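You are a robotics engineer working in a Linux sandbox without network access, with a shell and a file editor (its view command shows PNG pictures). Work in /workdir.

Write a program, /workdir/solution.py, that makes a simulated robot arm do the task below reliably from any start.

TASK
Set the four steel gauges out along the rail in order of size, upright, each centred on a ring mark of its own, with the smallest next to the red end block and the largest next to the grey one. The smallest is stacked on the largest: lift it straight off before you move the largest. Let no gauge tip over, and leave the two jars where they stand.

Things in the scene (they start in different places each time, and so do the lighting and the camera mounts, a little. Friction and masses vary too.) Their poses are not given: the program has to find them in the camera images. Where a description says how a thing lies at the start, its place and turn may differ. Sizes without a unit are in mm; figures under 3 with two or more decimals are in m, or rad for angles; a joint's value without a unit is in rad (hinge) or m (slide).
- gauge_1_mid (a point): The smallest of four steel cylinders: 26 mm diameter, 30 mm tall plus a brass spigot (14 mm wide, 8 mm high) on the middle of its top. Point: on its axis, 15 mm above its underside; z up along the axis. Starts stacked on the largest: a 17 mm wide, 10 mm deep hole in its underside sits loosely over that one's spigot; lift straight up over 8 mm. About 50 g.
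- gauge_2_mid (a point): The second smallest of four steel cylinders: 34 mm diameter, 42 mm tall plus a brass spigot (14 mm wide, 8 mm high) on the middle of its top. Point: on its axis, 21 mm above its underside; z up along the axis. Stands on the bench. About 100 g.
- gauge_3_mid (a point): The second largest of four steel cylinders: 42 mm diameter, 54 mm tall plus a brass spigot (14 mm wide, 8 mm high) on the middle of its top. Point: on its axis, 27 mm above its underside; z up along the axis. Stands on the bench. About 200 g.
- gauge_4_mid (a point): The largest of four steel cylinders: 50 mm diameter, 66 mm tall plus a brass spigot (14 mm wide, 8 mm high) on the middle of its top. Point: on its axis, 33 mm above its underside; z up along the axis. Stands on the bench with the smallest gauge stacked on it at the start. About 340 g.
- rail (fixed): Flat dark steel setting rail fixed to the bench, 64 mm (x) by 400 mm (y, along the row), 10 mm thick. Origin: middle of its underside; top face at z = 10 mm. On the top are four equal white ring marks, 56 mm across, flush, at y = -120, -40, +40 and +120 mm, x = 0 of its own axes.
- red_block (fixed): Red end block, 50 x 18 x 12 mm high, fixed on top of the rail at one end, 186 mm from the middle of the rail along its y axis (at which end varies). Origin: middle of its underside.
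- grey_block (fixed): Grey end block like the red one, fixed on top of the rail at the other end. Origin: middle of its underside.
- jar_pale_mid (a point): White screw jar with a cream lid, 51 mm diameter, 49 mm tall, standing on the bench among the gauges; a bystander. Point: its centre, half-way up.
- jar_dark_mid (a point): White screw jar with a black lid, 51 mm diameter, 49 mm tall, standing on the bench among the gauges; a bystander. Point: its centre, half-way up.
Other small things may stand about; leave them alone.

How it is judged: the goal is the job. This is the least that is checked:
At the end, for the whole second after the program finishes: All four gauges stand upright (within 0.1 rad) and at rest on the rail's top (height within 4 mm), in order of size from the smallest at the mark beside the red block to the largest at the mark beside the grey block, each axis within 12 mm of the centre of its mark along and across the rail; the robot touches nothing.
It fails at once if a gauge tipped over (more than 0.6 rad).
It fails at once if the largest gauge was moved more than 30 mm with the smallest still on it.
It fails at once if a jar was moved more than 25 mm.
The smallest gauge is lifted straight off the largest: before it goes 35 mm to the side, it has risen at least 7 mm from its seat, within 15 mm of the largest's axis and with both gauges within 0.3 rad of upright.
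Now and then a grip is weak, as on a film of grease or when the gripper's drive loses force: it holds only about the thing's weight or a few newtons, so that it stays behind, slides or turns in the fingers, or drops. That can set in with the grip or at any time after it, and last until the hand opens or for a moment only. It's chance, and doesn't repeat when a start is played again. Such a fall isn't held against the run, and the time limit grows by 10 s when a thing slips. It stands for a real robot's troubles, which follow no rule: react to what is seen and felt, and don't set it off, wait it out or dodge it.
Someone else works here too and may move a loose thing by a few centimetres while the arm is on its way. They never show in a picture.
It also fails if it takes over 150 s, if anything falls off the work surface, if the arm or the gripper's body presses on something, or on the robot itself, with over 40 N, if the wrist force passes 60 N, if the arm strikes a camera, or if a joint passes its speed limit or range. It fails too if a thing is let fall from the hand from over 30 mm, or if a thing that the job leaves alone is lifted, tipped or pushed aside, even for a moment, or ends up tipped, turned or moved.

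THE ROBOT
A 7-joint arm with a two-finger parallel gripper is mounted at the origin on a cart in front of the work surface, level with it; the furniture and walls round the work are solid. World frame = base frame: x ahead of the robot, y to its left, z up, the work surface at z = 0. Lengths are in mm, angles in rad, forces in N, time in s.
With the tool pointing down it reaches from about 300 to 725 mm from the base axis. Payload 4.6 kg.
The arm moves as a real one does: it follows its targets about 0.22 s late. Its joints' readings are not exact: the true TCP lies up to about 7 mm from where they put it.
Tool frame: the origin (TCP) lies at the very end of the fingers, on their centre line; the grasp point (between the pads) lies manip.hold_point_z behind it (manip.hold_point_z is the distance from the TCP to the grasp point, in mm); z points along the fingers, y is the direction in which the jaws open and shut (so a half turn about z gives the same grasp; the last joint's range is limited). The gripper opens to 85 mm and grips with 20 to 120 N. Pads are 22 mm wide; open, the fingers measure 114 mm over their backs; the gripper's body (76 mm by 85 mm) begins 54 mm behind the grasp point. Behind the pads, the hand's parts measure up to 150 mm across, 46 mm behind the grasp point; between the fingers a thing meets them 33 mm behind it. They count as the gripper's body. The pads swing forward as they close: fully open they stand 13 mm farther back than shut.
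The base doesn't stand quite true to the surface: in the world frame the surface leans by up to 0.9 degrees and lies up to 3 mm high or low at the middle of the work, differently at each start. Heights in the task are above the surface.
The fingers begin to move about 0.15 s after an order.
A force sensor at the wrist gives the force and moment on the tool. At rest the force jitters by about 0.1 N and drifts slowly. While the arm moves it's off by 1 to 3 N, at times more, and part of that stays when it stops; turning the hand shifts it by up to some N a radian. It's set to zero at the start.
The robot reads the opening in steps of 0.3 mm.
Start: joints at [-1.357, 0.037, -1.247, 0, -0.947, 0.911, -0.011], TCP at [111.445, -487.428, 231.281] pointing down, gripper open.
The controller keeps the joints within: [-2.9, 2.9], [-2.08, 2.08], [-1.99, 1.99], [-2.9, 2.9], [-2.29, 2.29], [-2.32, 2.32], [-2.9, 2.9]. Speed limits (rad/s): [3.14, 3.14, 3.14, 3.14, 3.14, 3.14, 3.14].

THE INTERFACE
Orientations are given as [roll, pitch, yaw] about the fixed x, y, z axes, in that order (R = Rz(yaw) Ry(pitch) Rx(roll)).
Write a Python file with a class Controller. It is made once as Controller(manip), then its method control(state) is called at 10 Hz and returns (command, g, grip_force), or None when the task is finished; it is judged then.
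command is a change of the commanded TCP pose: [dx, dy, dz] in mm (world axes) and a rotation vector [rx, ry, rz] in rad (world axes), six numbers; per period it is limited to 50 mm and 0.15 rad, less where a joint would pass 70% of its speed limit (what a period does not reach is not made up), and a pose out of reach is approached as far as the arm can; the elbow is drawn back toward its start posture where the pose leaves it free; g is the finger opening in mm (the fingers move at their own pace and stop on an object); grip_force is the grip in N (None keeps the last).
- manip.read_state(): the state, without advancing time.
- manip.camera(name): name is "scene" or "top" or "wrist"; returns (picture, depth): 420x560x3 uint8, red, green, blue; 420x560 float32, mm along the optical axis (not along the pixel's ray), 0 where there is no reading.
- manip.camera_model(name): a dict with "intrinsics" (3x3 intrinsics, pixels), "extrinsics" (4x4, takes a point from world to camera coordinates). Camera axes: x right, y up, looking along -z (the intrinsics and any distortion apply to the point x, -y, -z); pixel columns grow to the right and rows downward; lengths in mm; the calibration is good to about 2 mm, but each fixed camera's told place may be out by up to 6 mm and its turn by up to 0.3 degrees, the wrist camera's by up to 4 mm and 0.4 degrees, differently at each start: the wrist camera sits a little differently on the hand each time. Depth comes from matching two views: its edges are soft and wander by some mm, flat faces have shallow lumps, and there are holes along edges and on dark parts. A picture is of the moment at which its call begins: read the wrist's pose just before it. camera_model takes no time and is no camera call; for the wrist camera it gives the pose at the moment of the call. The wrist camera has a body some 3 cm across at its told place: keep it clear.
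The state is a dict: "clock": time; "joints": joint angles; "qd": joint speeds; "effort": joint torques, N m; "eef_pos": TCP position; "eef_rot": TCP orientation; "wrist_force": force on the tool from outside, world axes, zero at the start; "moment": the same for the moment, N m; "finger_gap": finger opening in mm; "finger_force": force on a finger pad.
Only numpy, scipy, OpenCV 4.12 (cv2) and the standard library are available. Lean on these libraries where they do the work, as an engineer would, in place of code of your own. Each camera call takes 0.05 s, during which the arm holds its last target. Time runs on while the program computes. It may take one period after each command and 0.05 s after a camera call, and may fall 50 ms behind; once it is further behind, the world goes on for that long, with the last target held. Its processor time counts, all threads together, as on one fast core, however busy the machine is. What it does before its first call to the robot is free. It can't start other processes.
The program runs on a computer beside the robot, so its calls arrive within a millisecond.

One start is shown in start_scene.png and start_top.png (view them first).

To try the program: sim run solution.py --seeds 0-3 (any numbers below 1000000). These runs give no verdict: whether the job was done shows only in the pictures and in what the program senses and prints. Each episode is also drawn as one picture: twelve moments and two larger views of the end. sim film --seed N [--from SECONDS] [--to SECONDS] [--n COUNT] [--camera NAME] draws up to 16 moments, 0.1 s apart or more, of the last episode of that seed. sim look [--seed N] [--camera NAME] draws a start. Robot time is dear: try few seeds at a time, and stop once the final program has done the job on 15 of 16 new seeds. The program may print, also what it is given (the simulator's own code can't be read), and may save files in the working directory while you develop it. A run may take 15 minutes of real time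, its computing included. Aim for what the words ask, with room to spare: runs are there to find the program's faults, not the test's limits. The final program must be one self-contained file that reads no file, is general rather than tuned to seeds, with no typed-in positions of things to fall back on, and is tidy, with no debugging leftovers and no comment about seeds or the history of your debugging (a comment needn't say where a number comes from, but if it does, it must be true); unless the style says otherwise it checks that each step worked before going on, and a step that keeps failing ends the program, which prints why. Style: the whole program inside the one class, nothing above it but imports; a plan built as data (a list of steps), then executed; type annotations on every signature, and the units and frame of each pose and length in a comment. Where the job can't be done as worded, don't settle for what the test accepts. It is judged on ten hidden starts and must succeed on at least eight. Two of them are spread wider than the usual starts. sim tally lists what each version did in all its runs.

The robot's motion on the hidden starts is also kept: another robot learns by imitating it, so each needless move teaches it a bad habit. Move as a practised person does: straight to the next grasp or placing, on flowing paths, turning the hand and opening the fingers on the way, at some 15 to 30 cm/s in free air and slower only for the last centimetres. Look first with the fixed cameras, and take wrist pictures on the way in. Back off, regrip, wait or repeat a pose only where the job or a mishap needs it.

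View /workdir/start_scene.png

View /workdir/start_top.png

```bash
cd /workdir; ls -la; sim --help; python3 -V; nproc
```

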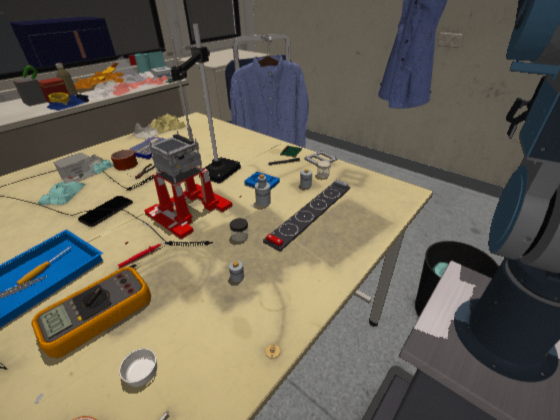

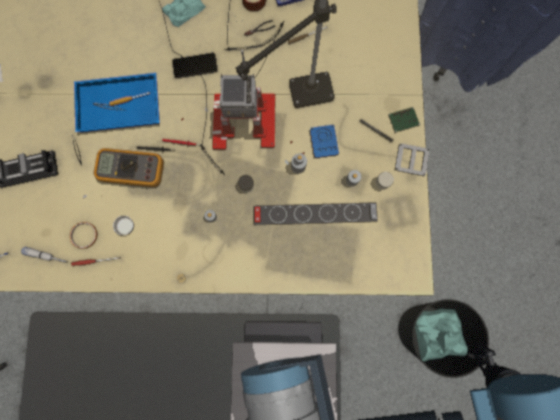

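```text
total 660
drwxr-xr-x  3 agent agent   4096 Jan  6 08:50 .
drwxr-xr-x 23 root  root    4096 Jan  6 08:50 ..
drwxr-xr-x  2 agent agent   4096 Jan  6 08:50 pics
-rw-r--r--  1 agent agent 347397 Jan  1  1970 start_scene.png
-rw-r--r--  1 agent agent 312634 Jan  1  1970 start_top.png
usage: sim [-h] {run,look,film,tally} ...

positional arguments:
  {run,look,film,tally}

options:
  -h, --help            show this help message and exit
Python 3.13.15
4
```

```bash
cd /workdir; for c in run look film tally; do sim $c --help; done; ls pics; python3 -c "import matplotlib; print('mpl')"; python3 -c "import PIL; print('pil')"
mkdir -p d
cat > cap.py <<'E'
import numpy as np, pickle, time, os
class Controller:
    def __init__(s, m): s.m=m
    def control(s, st):
        m=s.m
        print([a for a in dir(m) if not a.startswith('_')], m.hold_point_z); print(st)
        d={'st':st}
        for c in ['top','scene','wrist']:
            d[c]=[m.camera(c) for i in range(2)], m.camera_model(c)
            print(c,d[c][1])
        k=0
        while os.path.exists(f'/workdir/d/c{k}.pkl'): k+=1
        pickle.dump(d,open(f'/workdir/d/c{k}.pkl','wb')); print('saved',k)
        return None
E
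time sim run cap.py --seeds 0; ls d pics
```

```text
usage: sim run [-h] [--seeds SEEDS] [--film] program

positional arguments:
  program

options:
  -h, --help     show this help message and exit
  --seeds SEEDS
  --film
usage: sim look [-h] [--seed SEED] [--camera CAMERA]

options:
  -h, --help       show this help message and exit
  --seed SEED
  --camera CAMERA
usage: sim film [-h] [--seed SEED] [--from START] [--to STOP] [--n N]
                [--camera CAMERA]

options:
  -h, --help       show this help message and exit
  --seed SEED
  --from START
  --to STOP
  --n N
  --camera CAMERA
usage: sim tally [-h] [program]

positional arguments:
  program

options:
  -h, --help  show this help message and exit
pil
seed 0: ran (1.6 s)
  peaks (forces smoothed over 0.04 s; joint_speed as a share of its limit): {'wrist_N': 0.03, 'joint_speed': 0.0}
  printed:
    ['Unreachable', 'camera', 'camera_model', 'hold_point_z', 'read_state'] 18.700000000000003
    {'clock': 0.0, 'joints': array([-1.35730481e+00,  3.71202982e-02, -1.24702675e+00,  6.03959294e-05,
           -9.47188521e-01,  9.10682318e-01, -1.12894999e-02]), 'qd': array([-1.19421774e-03, -1.45255632e-03, -1.12152350e-05, -3.17547357e-04,
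            8.94324212e-05,  1.50193728e-03,  3.86723518e-04]), 'effort': array([-1.46710007e-01, -5.54017077e+01,  5.25858857e+01, -2.42692253e+00,
            5.28199824e+00,  2.48851703e-02,  2.39402141e-02]), 'eef_pos': array([ 111.44313966, -487.29528131,  231.137432  ]), 'eef_rot': array([-3.14152994e+00,  4.24558333e-04, -1.34603210e+00]), 'wrist_force': array([0., 0., 0.]), 'moment': array([-0.00301075, -0.00194746, -0.00452864]), 'finger_force': 0.0, 'finger_gap': 85.43999999999998}
    top {'intrinsics': array([[431.01642911,   0.        , 275.43898599],
           [  0.        , 431.01642911, 213.28472638],
           [  0.        ,   0.        ,   1.        ]]), 'extrinsics': array([[ 2.57681616e-03, -9.99979207e-01, -5.91146106e-03,
             3.31313622e+01],
           [ 9.81695148e-01,  1.40381666e-03,  1.90453839e-01,
            -5.73234906e+02],
           [-1.90441580e-01, -6.29401717e-03,  9.81678354e-01,
            -1.28445526e+03],
           [ 0.00000000e+00,  0.00000000e+00,  0.00000000e+00,
             1.00000000e+00]])}
    scene {'intrinsics': array([[310.78545865,   0.        , 282.47682787],
           [  0.        , 310.78545865, 210.1991124 ],
           [  0.        ,   0.        ,   1.        ]]), 'extrinsics': array([[-8.01584351e-01, -5.97311989e-01, -2.60943801e-02,
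             4.33316617e+02],
           [ 3.35279182e-01, -4.85219249e-01,  8.07558140e-01,
            -2.39764783e+02],
           [-4.95025654e-01,  6.38577065e-01,  5.89210432e-01,
            -6.38968852e+02],
           [ 0.00000000e+00,  0.00000000e+00,  0.00000000e+00,
             1.00000000e+00]])}
    wrist {'intrinsics': array([[329.16127805,   0.        , 281.40151251],
           [  0.        , 329.16127805, 207.29098528],
           [  0.        ,   0.        ,   1.        ]]), 'extrinsics': array([[-9.74896858e-01, -2.22653716e-01, -1.19953869e-03,
             9.99158847e+00],
           [ 2.11502213e-01, -9.24358926e-01, -3.17533289e-01,
            -4.31919294e+02],
           [ 6.95911623e-02, -3.09815910e-01,  9.48246367e-01,
            -5.39234345e+02],
           [ 0.00000000e+00,  0.00000000e+00,  0.00000000e+00,
             1.00000000e+00]])}
    saved 0
1 run
d:
c0.pkl

pics:
Traceback (most recent call last):
  File "<string>", line 1, in <module>
    import matplotlib; print('mpl')
    ^^^^^^^^^^^^^^^^^
ModuleNotFoundError: No module named 'matplotlib'

real	0m8.213s
user	0m0.027s
sys	0m0.004s
```

```bash
cd /workdir; sed -i "/print(\[a/d; /print(c,d/d" cap.py; time sim run cap.py --seeds 1-15 | grep -v peaks | paste -sd' '
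cat > v.py <<'E'
import pickle,cv2,numpy as np,sys
for cam in ['top','scene']:
  for b in range(2):
    ims=[pickle.load(open(f'd/c{k}.pkl','rb'))[cam][0][0][0][...,::-1] for k in range(b*8,b*8+8)]
    ims.append(pickle.load(open(f'd/c{b}.pkl','rb'))['wrist'][0][0][0][...,::-1])
    cv2.imwrite(f'pics/{cam}{b}.png',np.vstack([np.hstack(ims[i*3:i*3+3]) for i in range(3)]))
E
python3 v.py
```

View /workdir/pics/top0.png

View /workdir/pics/scene0.png

```text
seed 1: ran (1.6 s)   printed:     saved 3 seed 2: ran (1.6 s)   printed:     saved 1 seed 3: ran (1.6 s)   printed:     saved 2 seed 4: ran (1.6 s)   printed:     saved 4 seed 5: ran (1.6 s)   printed:     saved 6 seed 6: ran (1.6 s)   printed:     saved 5 seed 7: ran (1.6 s)   printed:     saved 7 seed 8: ran (1.6 s)   printed:     saved 8 seed 9: ran (1.6 s)   printed:     saved 10 seed 10: ran (1.6 s)   printed:     saved 9 seed 11: ran (1.6 s)   printed:     saved 11 seed 12: ran (1.6 s)   printed:     saved 12 seed 13: ran (1.6 s)   printed:     saved 14 seed 14: ran (1.6 s)   printed:     saved 13 seed 15: ran (1.6 s)   printed:     saved 15 15 run

real	0m30.936s
user	0m0.024s
sys	0m0.019s
```

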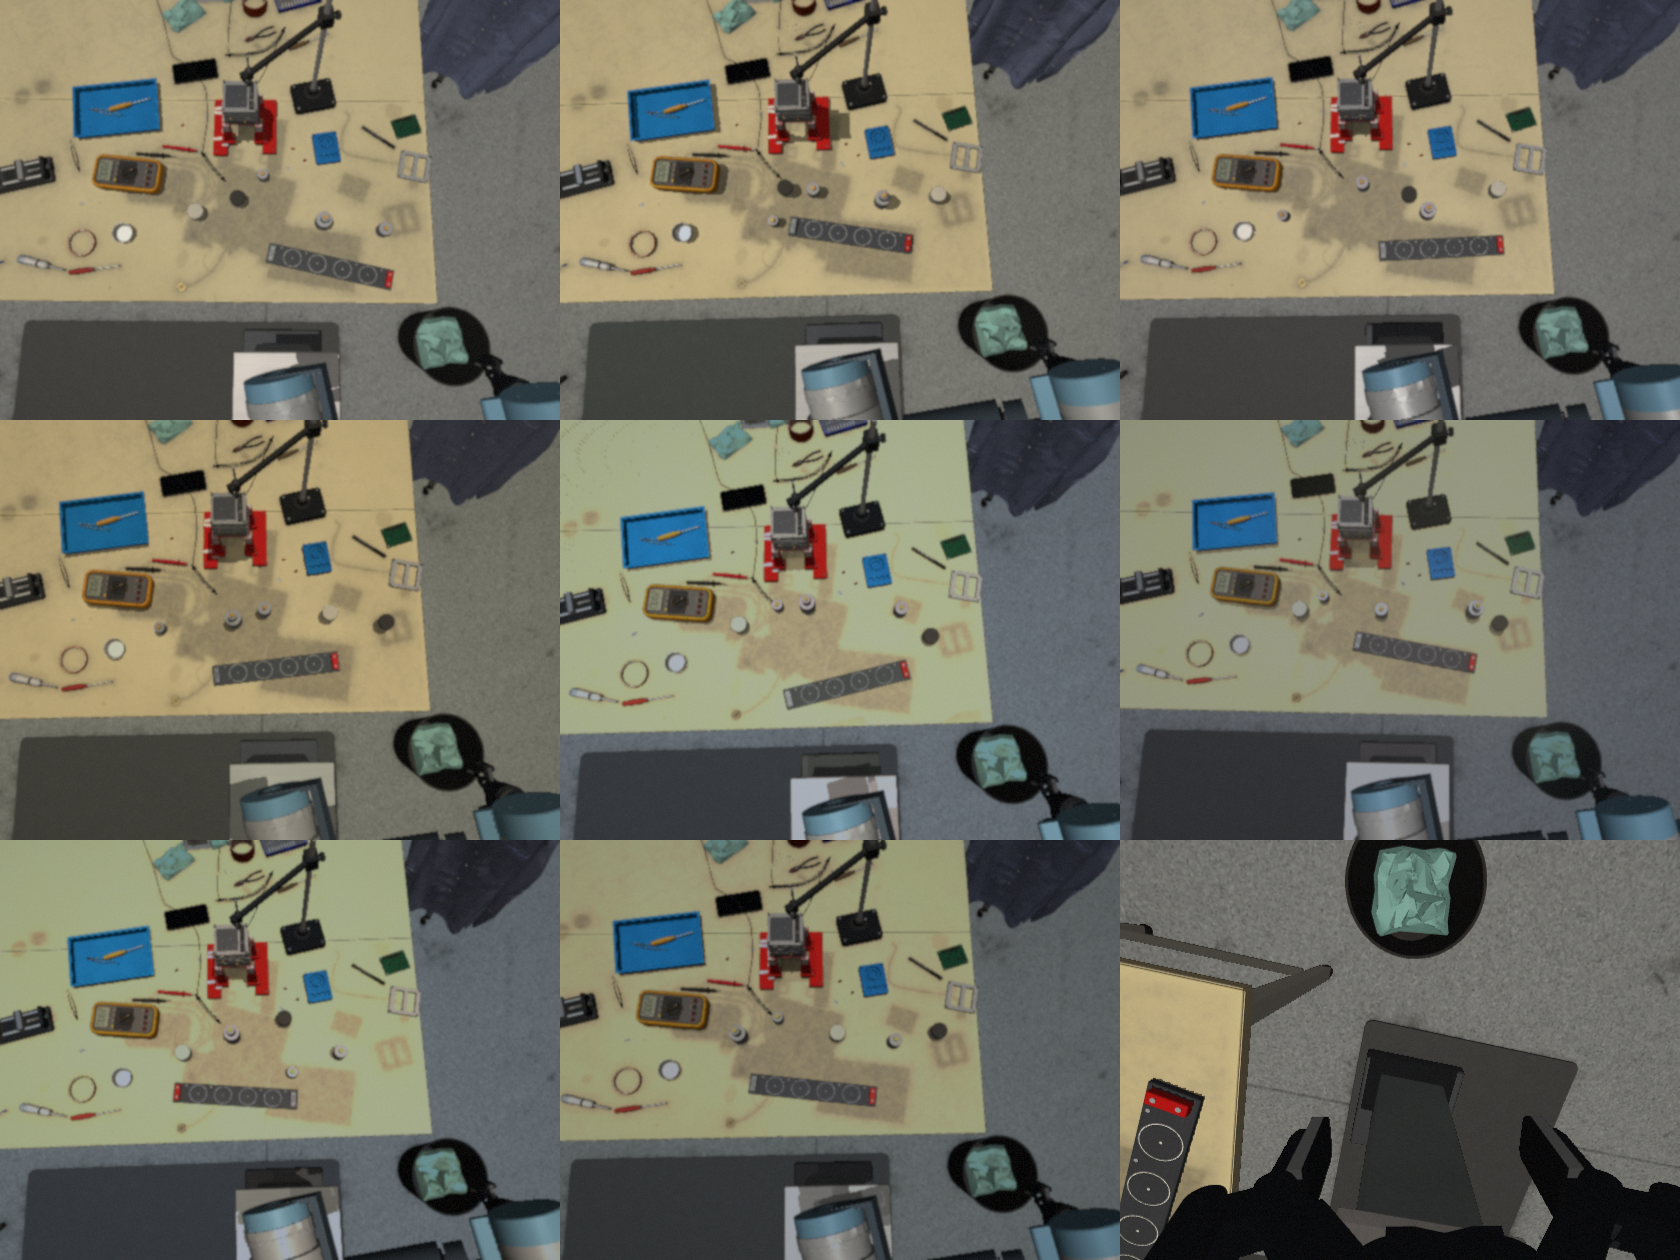

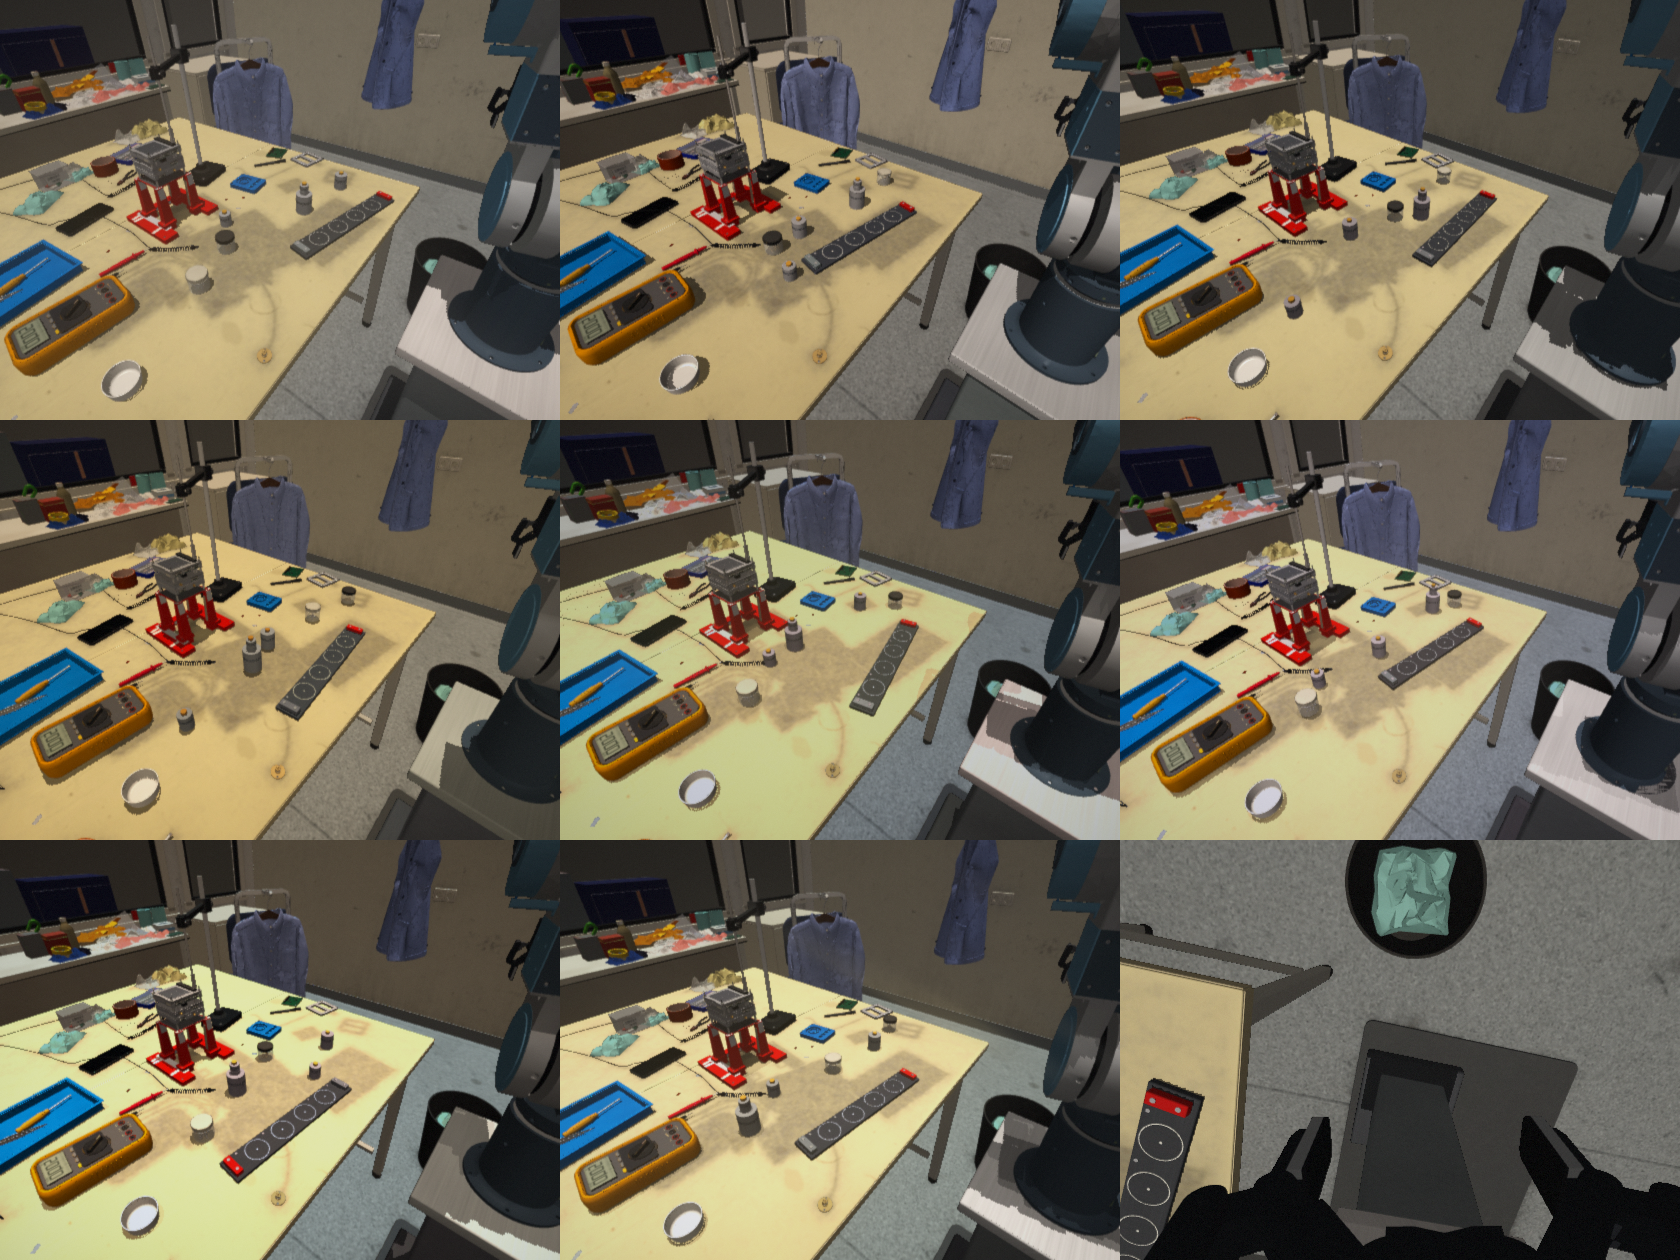

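```bash
cd /workdir; cat > u.py <<'E'
import pickle,cv2,numpy as np,sys
def cloud(dep,m):
    K=m['intrinsics'];T=np.linalg.inv(m['extrinsics'])
    v,u=np.mgrid[:420,:560]
    P=np.stack([(u-K[0,2])/K[0,0]*dep,-(v-K[1,2])/K[1,1]*dep,-dep],-1)
    return P@T[:3,:3].T+T[:3,3]
def ortho(img,m,z,x0=250,x1=850,y0=-500,y1=400,s=1.0):
    X,Y=np.meshgrid(np.arange(x1,x0,-s),np.arange(y1,y0,-s),indexing='ij')
    P=np.stack([X,Y,X*0+z],-1)@m['extrinsics'][:3,:3].T+m['extrinsics'][:3,3];K=m['intrinsics']
    return cv2.remap(img,(K[0,0]*P[...,0]/-P[...,2]+K[0,2]).astype('f4'),(K[1,1]*P[...,1]/P[...,2]+K[1,2]).astype('f4'),cv2.INTER_CUBIC)
def col(z,ok,lo=-10,hi=110):
    c=cv2.applyColorMap(np.clip((z-lo)/(hi-lo)*255,0,255).astype('u1'),cv2.COLORMAP_TURBO);c[~ok]=0;return c
E
cat > v.py <<'E'
from u import *
rows=[]
for k in [0,4]:
    d=pickle.load(open(f'd/c{k}.pkl','rb'))
    for cam,sl in [('top',np.s_[120:300,150:440]),('scene',np.s_[140:320,140:430])]:
        (im,dep),m=d[cam][0][0],d[cam][1]
        P=cloud(dep,m)
        print(np.linalg.inv(m['extrinsics'])[:3,3], np.std((dep-d[cam][0][1][1])[(dep>0)&(d[cam][0][1][1]>0)&(dep<1500)]))
        rows.append(cv2.resize(np.hstack([im[...,::-1][sl],col(P[...,2],dep>0)[sl]]),None,fx=3,fy=3,interpolation=cv2.INTER_NEAREST))
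cv2.imwrite('pics/a.png',np.vstack(rows[:2]));cv2.imwrite('pics/b.png',np.vstack(rows[2:]))
from scipy.spatial.transform import Rotation as R
for k in range(5):
    d=pickle.load(open(f'd/c{k}.pkl','rb'));st=d['st'];T=np.eye(4);T[:3,:3]=R.from_euler('xyz',st['eef_rot']).as_matrix();T[:3,3]=st['eef_pos']
    print((np.linalg.inv(T)@np.linalg.inv(d['wrist'][1]['extrinsics'])).round(3), d['wrist'][1]['intrinsics'][:2].round(1))
E
python3 v.py
```

View /workdir/pics/a.png

View /workdir/pics/b.png

```text
[ 318.04286358   25.8510065  1370.29256843] 5.9017596
[111.42198545 550.51757646 581.41824365] 3.8967516
[ 331.65185006   28.41047017 1364.57462317] 5.396643
[127.95850128 579.13190498 603.80429861] 5.6373973
[[-0.00000e+00  9.48000e-01  3.17000e-01  8.08560e+01]
 [ 1.00000e+00 -0.00000e+00  1.00000e-03 -9.38600e+00]
 [ 1.00000e-03  3.17000e-01 -9.48000e-01 -1.43087e+02]
 [ 0.00000e+00  0.00000e+00  0.00000e+00  1.00000e+00]] [[329.2   0.  281.4]
 [  0.  329.2 207.3]]
[[-0.00000e+00  9.48000e-01  3.17000e-01  8.08730e+01]
 [ 1.00000e+00 -0.00000e+00  1.00000e-03 -9.37000e+00]
 [ 1.00000e-03  3.17000e-01 -9.48000e-01 -1.43032e+02]
 [ 0.00000e+00  0.00000e+00  0.00000e+00  1.00000e+00]] [[329.2   0.  281.4]
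 [  0.  329.2 207.3]]
[[-0.00000e+00  9.48000e-01  3.17000e-01  8.08580e+01]
 [ 1.00000e+00 -0.00000e+00  1.00000e-03 -9.37900e+00]
 [ 1.00000e-03  3.17000e-01 -9.48000e-01 -1.43093e+02]
 [ 0.00000e+00  0.00000e+00  0.00000e+00  1.00000e+00]] [[329.2   0.  281.4]
 [  0.  329.2 207.3]]
[[-0.00000e+00  9.48000e-01  3.17000e-01  8.08470e+01]
 [ 1.00000e+00 -0.00000e+00  1.00000e-03 -9.38200e+00]
 [ 1.00000e-03  3.17000e-01 -9.48000e-01 -1.42969e+02]
 [ 0.00000e+00  0.00000e+00  0.00000e+00  1.00000e+00]] [[329.2   0.  281.4]
 [  0.  329.2 207.3]]
[[-0.00000e+00  9.48000e-01  3.17000e-01  8.08590e+01]
 [ 1.00000e+00 -0.00000e+00  1.00000e-03 -9.37700e+00]
 [ 1.00000e-03  3.17000e-01 -9.48000e-01 -1.43092e+02]
 [ 0.00000e+00  0.00000e+00  0.00000e+00  1.00000e+00]] [[329.2   0.  281.4]
 [  0.  329.2 207.3]]
```

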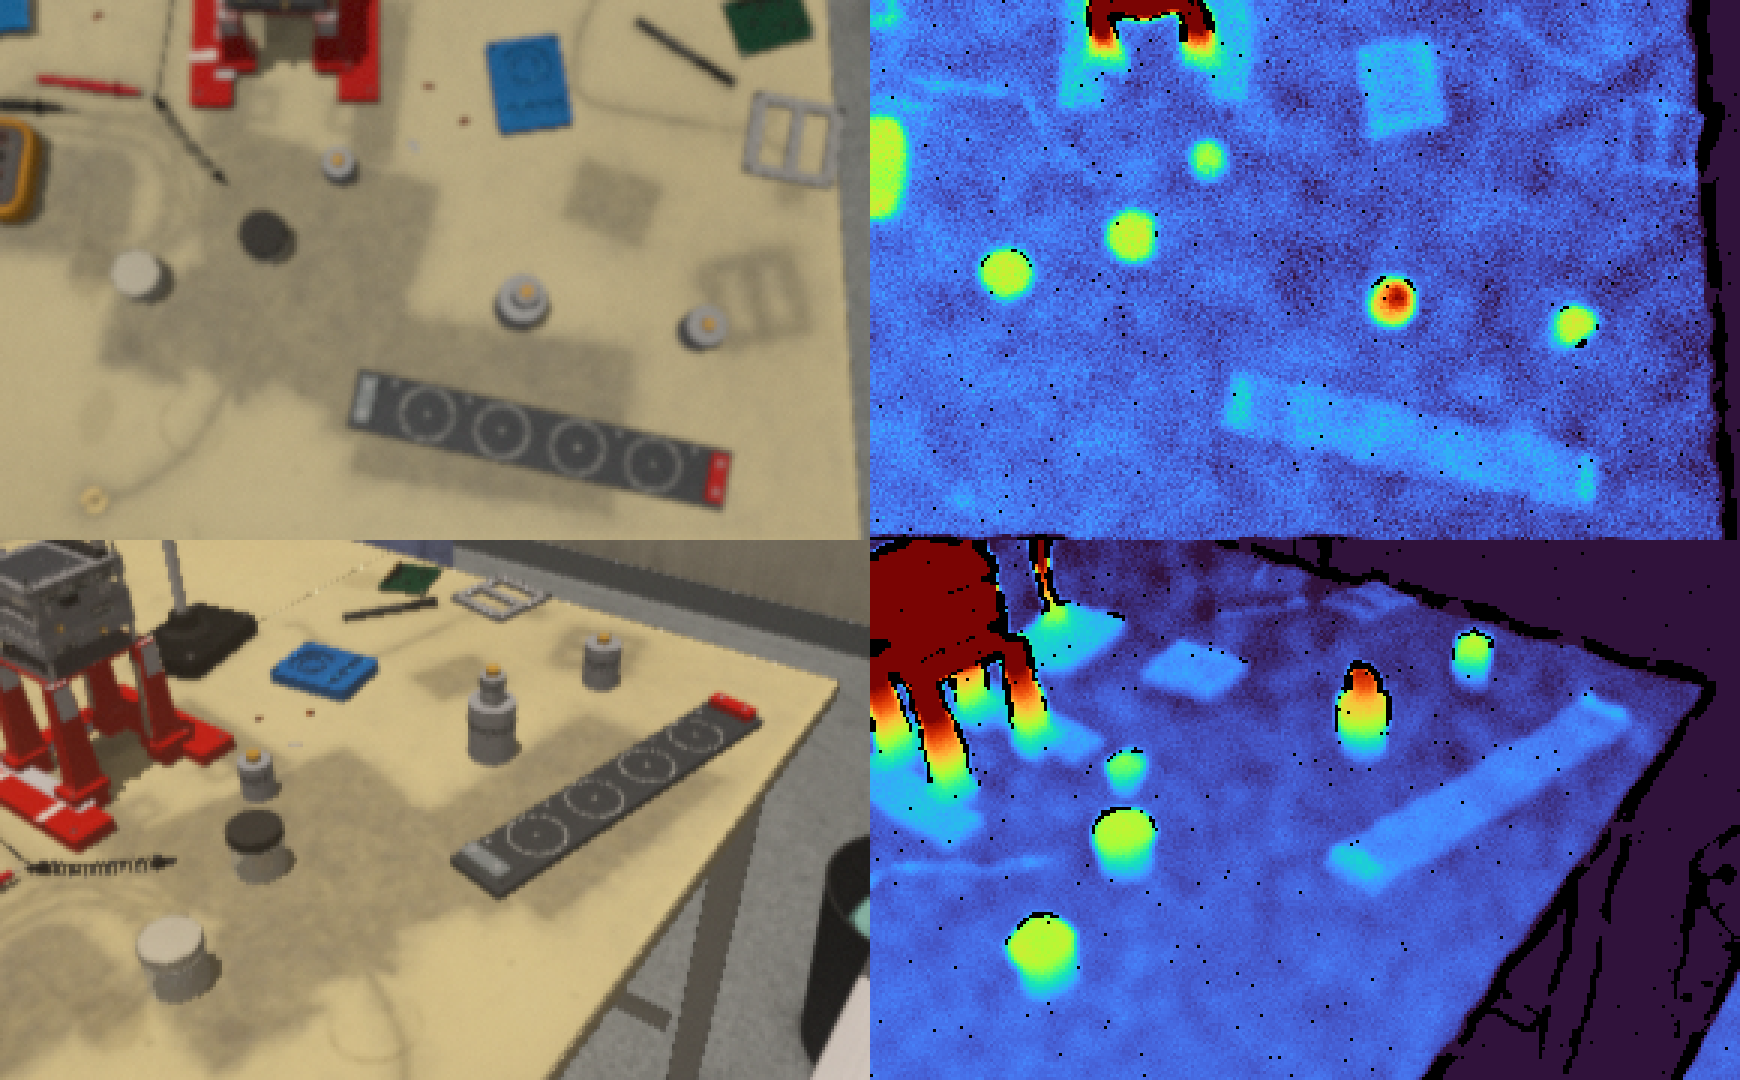

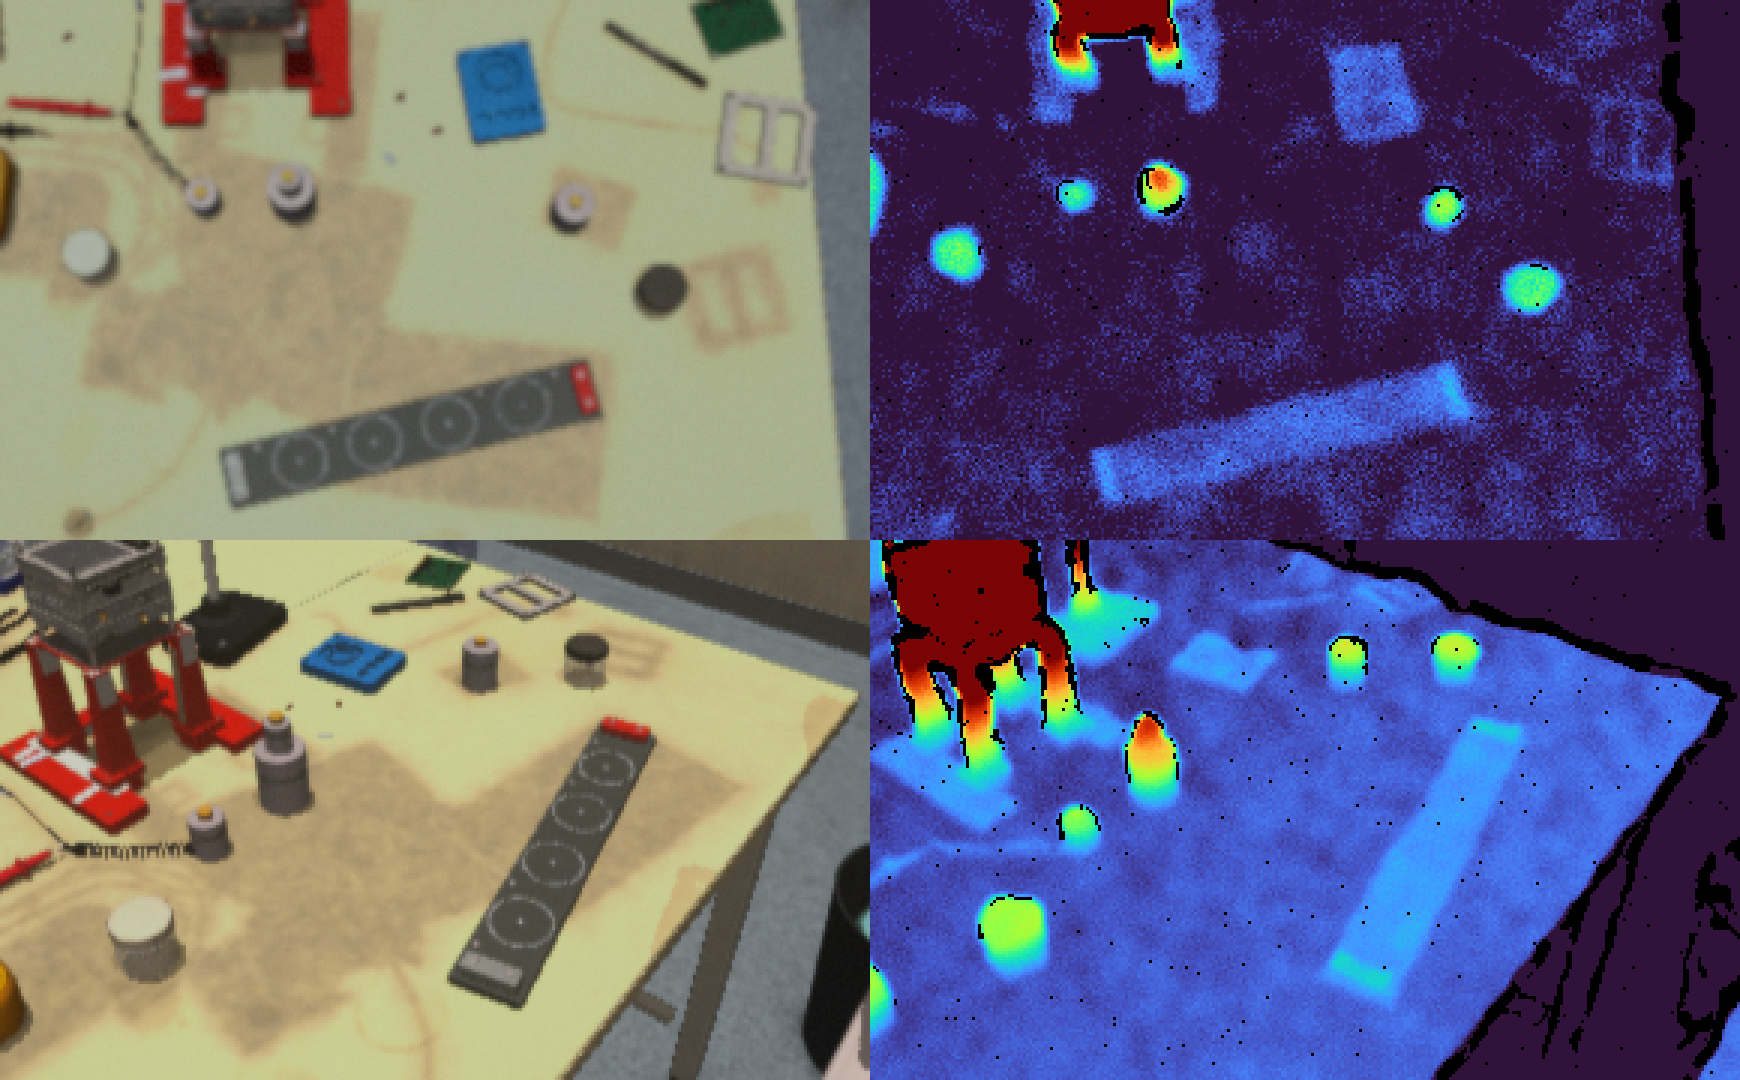

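```bash
cd /workdir; cat > s0.py <<'E'
from u import *
from scipy import ndimage as ni
def survey(im,dep,m):
    P=cloud(dep,m);ok=(dep>0)&(P[...,0]>250)&(P[...,0]<900)&(abs(P[...,1])<600)
    Q=P[ok][::5];Q=Q[abs(Q[:,2])<25];A=np.c_[Q[:,:2],np.ones(len(Q))];c=np.array([0,0,np.median(Q[:,2])])
    for t in (10,6,4,4):
        s=abs(A@c-Q[:,2])<t;c=np.linalg.lstsq(A[s],Q[s,2],rcond=None)[0]
    h=P[...,2]-P[...,:2]@c[:2]-c[2]
    mk=(ok&(h>24)).astype('u1');mk=cv2.morphologyEx(mk,cv2.MORPH_CLOSE,np.ones((3,3)))
    n,l,st,_=cv2.connectedComponentsWithStats(mk);out=[]
    f=im.astype('f4')
    for i in range(1,n):
        s=(l==i)&ok
        if not 40<s.sum()<500: continue
        hh=h[s];top=np.percentile(hh,90);t=s&(h>0.6*top)
        xy=P[t][:,:2];ev=np.sqrt(np.linalg.eigvalsh(np.cov(P[s][:,:2].T)))*4
        if ev[0]<0.6*ev[1]:continue
        t=s&(h>0.8*top)
        y=(f[t][:,0]-f[t][:,2])/(f[t].sum(1)+1)
        out.append((xy.mean(0),top,ev,np.percentile(y,95)-np.percentile(y,25)))
    return c,out,P,h
if __name__=='__main__':
  np.set_printoptions(precision=1,suppress=True)
  for k in range(16):
    d=pickle.load(open(f'd/c{k}.pkl','rb'))
    c,out,P,h=survey(*d['top'][0][0],d['top'][1])
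    print(k,c[:2]*1000,c@[500,0,1])
    for o in sorted(out,key=lambda o:-o[1]):print('   ',o[0],round(o[1],1),o[2],round(o[3],3))
  ims=[]
  for k in range(6):
    d=pickle.load(open(f'd/c{k}.pkl','rb'));im,dep=d['wrist'][0][0]
    ims.append(np.hstack([im[250:,100:470,::-1],col(dep,dep>0,60,200)[250:,100:470]]))
  cv2.imwrite('pics/a.png',cv2.resize(np.vstack(ims[:4]),None,fx=2,fy=2,interpolation=cv2.INTER_NEAREST))
E
python3 s0.py
```

View /workdir/pics/a.png

```text
0 [0.  8.3] 3.7175709545724334
    [ 547.6 -114. ] 93.5 [48.8 53.4] 0.214
    [ 529.3 -302.9] 56.3 [38.2 48.3] 0.189
    [622.5 156.2] 51.9 [52.6 57.1] 0.022
    [582.6 285.9] 51.0 [49.9 56.3] 0.005
    [709.2  77.4] 44.8 [35.8 37.4] 0.169
1 [ 6.4 11.6] 2.193953375602055
    [ 598.2 -130.1] 85.9 [44.4 45.8] 0.219
    [637.6  88.8] 55.5 [39.2 56.2] 0.187
    [648.1 177.7] 51.1 [48.9 56.7] 0.026
    [ 607.5 -304.6] 50.9 [53.1 59.3] 0.004
    [540.5 223.5] 46.1 [28.  33.7] 0.199
2 [14.8  0. ] -4.195536256320293
    [559.5 -79.8] 91.9 [50. 60.] 0.184
    [651.5 131.1] 56.9 [37.9 49.9] 0.161
    [ 628.1 -301.5] 50.5 [46.  54.2] 0.005
    [618.7 -22.2] 49.0 [46.4 53.2] 0.023
    [557.8 382.2] 44.3 [30.8 40. ] 0.198
3 [-11.    2.8] -7.2106868484171125
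    [588.3 147.9] 92.1 [42.9 59.3] 0.232
    [618.6  51.9] 56.8 [46.6 54.7] 0.192
    [ 606.  -153.7] 54.0 [43.7 55. ] 0.004
    [ 570.2 -326.8] 52.4 [43.3 55.1] 0.021
    [569.  379.9] 41.9 [26.8 41.7] 0.229
4 [-9.3 -1.9] -9.430198023325865
    [677.4  98.5] 94.2 [43.1 56. ] 0.183
    [ 652.4 -197. ] 59.3 [36.  40.7] 0.19
    [618.8 316.1] 51.6 [47.7 59.6] 0.01
    [ 564.3 -285. ] 49.2 [48.9 59.1] 0.025
    [679.8 192.1] 48.1 [33.3 37.3] 0.194
5 [-5.9  0.5] 3.6196156100974943
    [ 632.1 -238.3] 90.4 [53.9 56.9] 0.153
    [627.3  59.9] 57.1 [40.4 49.8] 0.14
    [624.7 324.4] 51.5 [50.6 56.2] 0.02
    [668.5 252.9] 49.4 [33.  39.1] 0.162
    [ 592.9 -316.7] 47.6 [50.7 59.6] 0.017
6 [-2.3 12.7] -12.71175306126936
    [631.9 154.3] 91.2 [50.2 55.2] 0.156
    [ 562.9 -186.9] 55.9 [40.1 48.9] 0.131
    [686.1 -15.5] 51.6 [50.5 56.3] 0.015
    [582.3 315.4] 51.5 [51.  55.5] 0.015
    [506.4 -36.5] 46.7 [30.5 33.7] 0.15
7 [12.7 13.6] 5.7588396365471395
    [611.1 295.5] 87.5 [47.9 55.3] 0.192
    [ 590.3 -185. ] 55.7 [42.7 48.5] 0.135
    [613.7  -8.2] 50.8 [44.6 55.7] 0.006
    [ 618.8 -326.6] 50.4 [48.6 55.8] 0.023
    [670.9 178.9] 49.7 [29.5 37.8] 0.159
8 [-4.7  0.2] 0.8953734462042151
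    [698.6  43.8] 92.1 [54.6 56.7] 0.162
    [520.8 187.4] 56.3 [38.1 50.2] 0.196
    [ 613.7 -331.1] 52.0 [55.3 59.6] 0.029
    [640.3 143.2] 49.3 [51.6 56.1] 0.034
    [ 613.8 -261.7] 47.7 [27.7 40. ] 0.175
9 [-7.1  9.7] 0.6061860959073608
    [621.5  -8.4] 92.6 [52.6 66.8] 0.207
    [601.2 380. ] 56.5 [45.9 55. ] 0.194
    [ 663.5 -130.8] 51.0 [52.4 61.4] 0.038
    [ 583.5 -289.6] 50.3 [49.1 56.1] 0.004
    [663.7 203.2] 45.6 [27.5 37.1] 0.182
10 [-6.9 -5.8] 0.3943231923120081
    [ 609.8 -199.4] 91.4 [51.  65.2] 0.177
    [567.9 114.9] 56.9 [39.9 52.4] 0.152
    [ 622.5 -293.3] 52.4 [47.9 59.6] 0.03
    [645. 318.] 52.0 [50.7 60.2] 0.017
    [683.9  97.4] 38.8 [28.8 30.5] 0.17
11 [ 3.2 -5.7] -2.0143479210191324
    [654.1 118.2] 90.8 [49.4 56.6] 0.212
    [629.2  -9. ] 60.0 [38.5 51. ] 0.198
    [ 568.7 -141.1] 52.9 [46.6 53.6] 0.057
    [ 605.1 -303.9] 47.0 [48.6 50.3] 0.005
    [482. 357.] 46.1 [29.2 39. ] 0.209
12 [14.3 -4.3] 0.6548032851760288
    [549.2 409.7] 92.7 [49.5 64.1] 0.186
    [683.2 128.5] 57.9 [42.8 47.8] 0.132
    [ 647.1 -108.5] 51.5 [51.2 58.9] 0.03
    [666.1 -19.1] 51.1 [45.8 57.3] 0.007
    [ 594.2 -294.1] 44.4 [34.3 41.5] 0.164
13 [ 6.8 -6.1] 5.296399923751135
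    [ 581.9 -237.3] 91.5 [46.5 59.3] 0.216
    [ 483.3 -337.8] 58.5 [47.2 50.8] 0.193
    [606.3 311.8] 51.9 [49.6 53. ] 0.004
    [643.6  -4.1] 50.0 [49.5 55.3] 0.023
    [675.8  89.3] 47.8 [33.4 34.5] 0.228
14 [-4.   4.6] 0.021536818889449805
    [675.  218.5] 88.3 [52.7 56. ] 0.194
    [609.8 -41.2] 55.9 [43.3 55.5] 0.169
    [ 631.8 -276.6] 53.0 [51.6 57.3] 0.007
    [ 635.5 -114.7] 49.1 [48.6 53.9] 0.016
    [608.2 163.1] 46.9 [32.3 36.7] 0.188
15 [ 0.7 12.7] -2.052857869975196
    [502.9 217.9] 91.5 [53.7 56.2] 0.146
    [627.4 257.9] 56.5 [40.3 47.4] 0.141
    [ 644.2 -167.2] 52.5 [50.5 53.6] 0.012
    [ 649.5 -310.6] 49.4 [49.9 61.9] 0.018
    [634.9  73.5] 46.6 [35.6 42.3] 0.146
```

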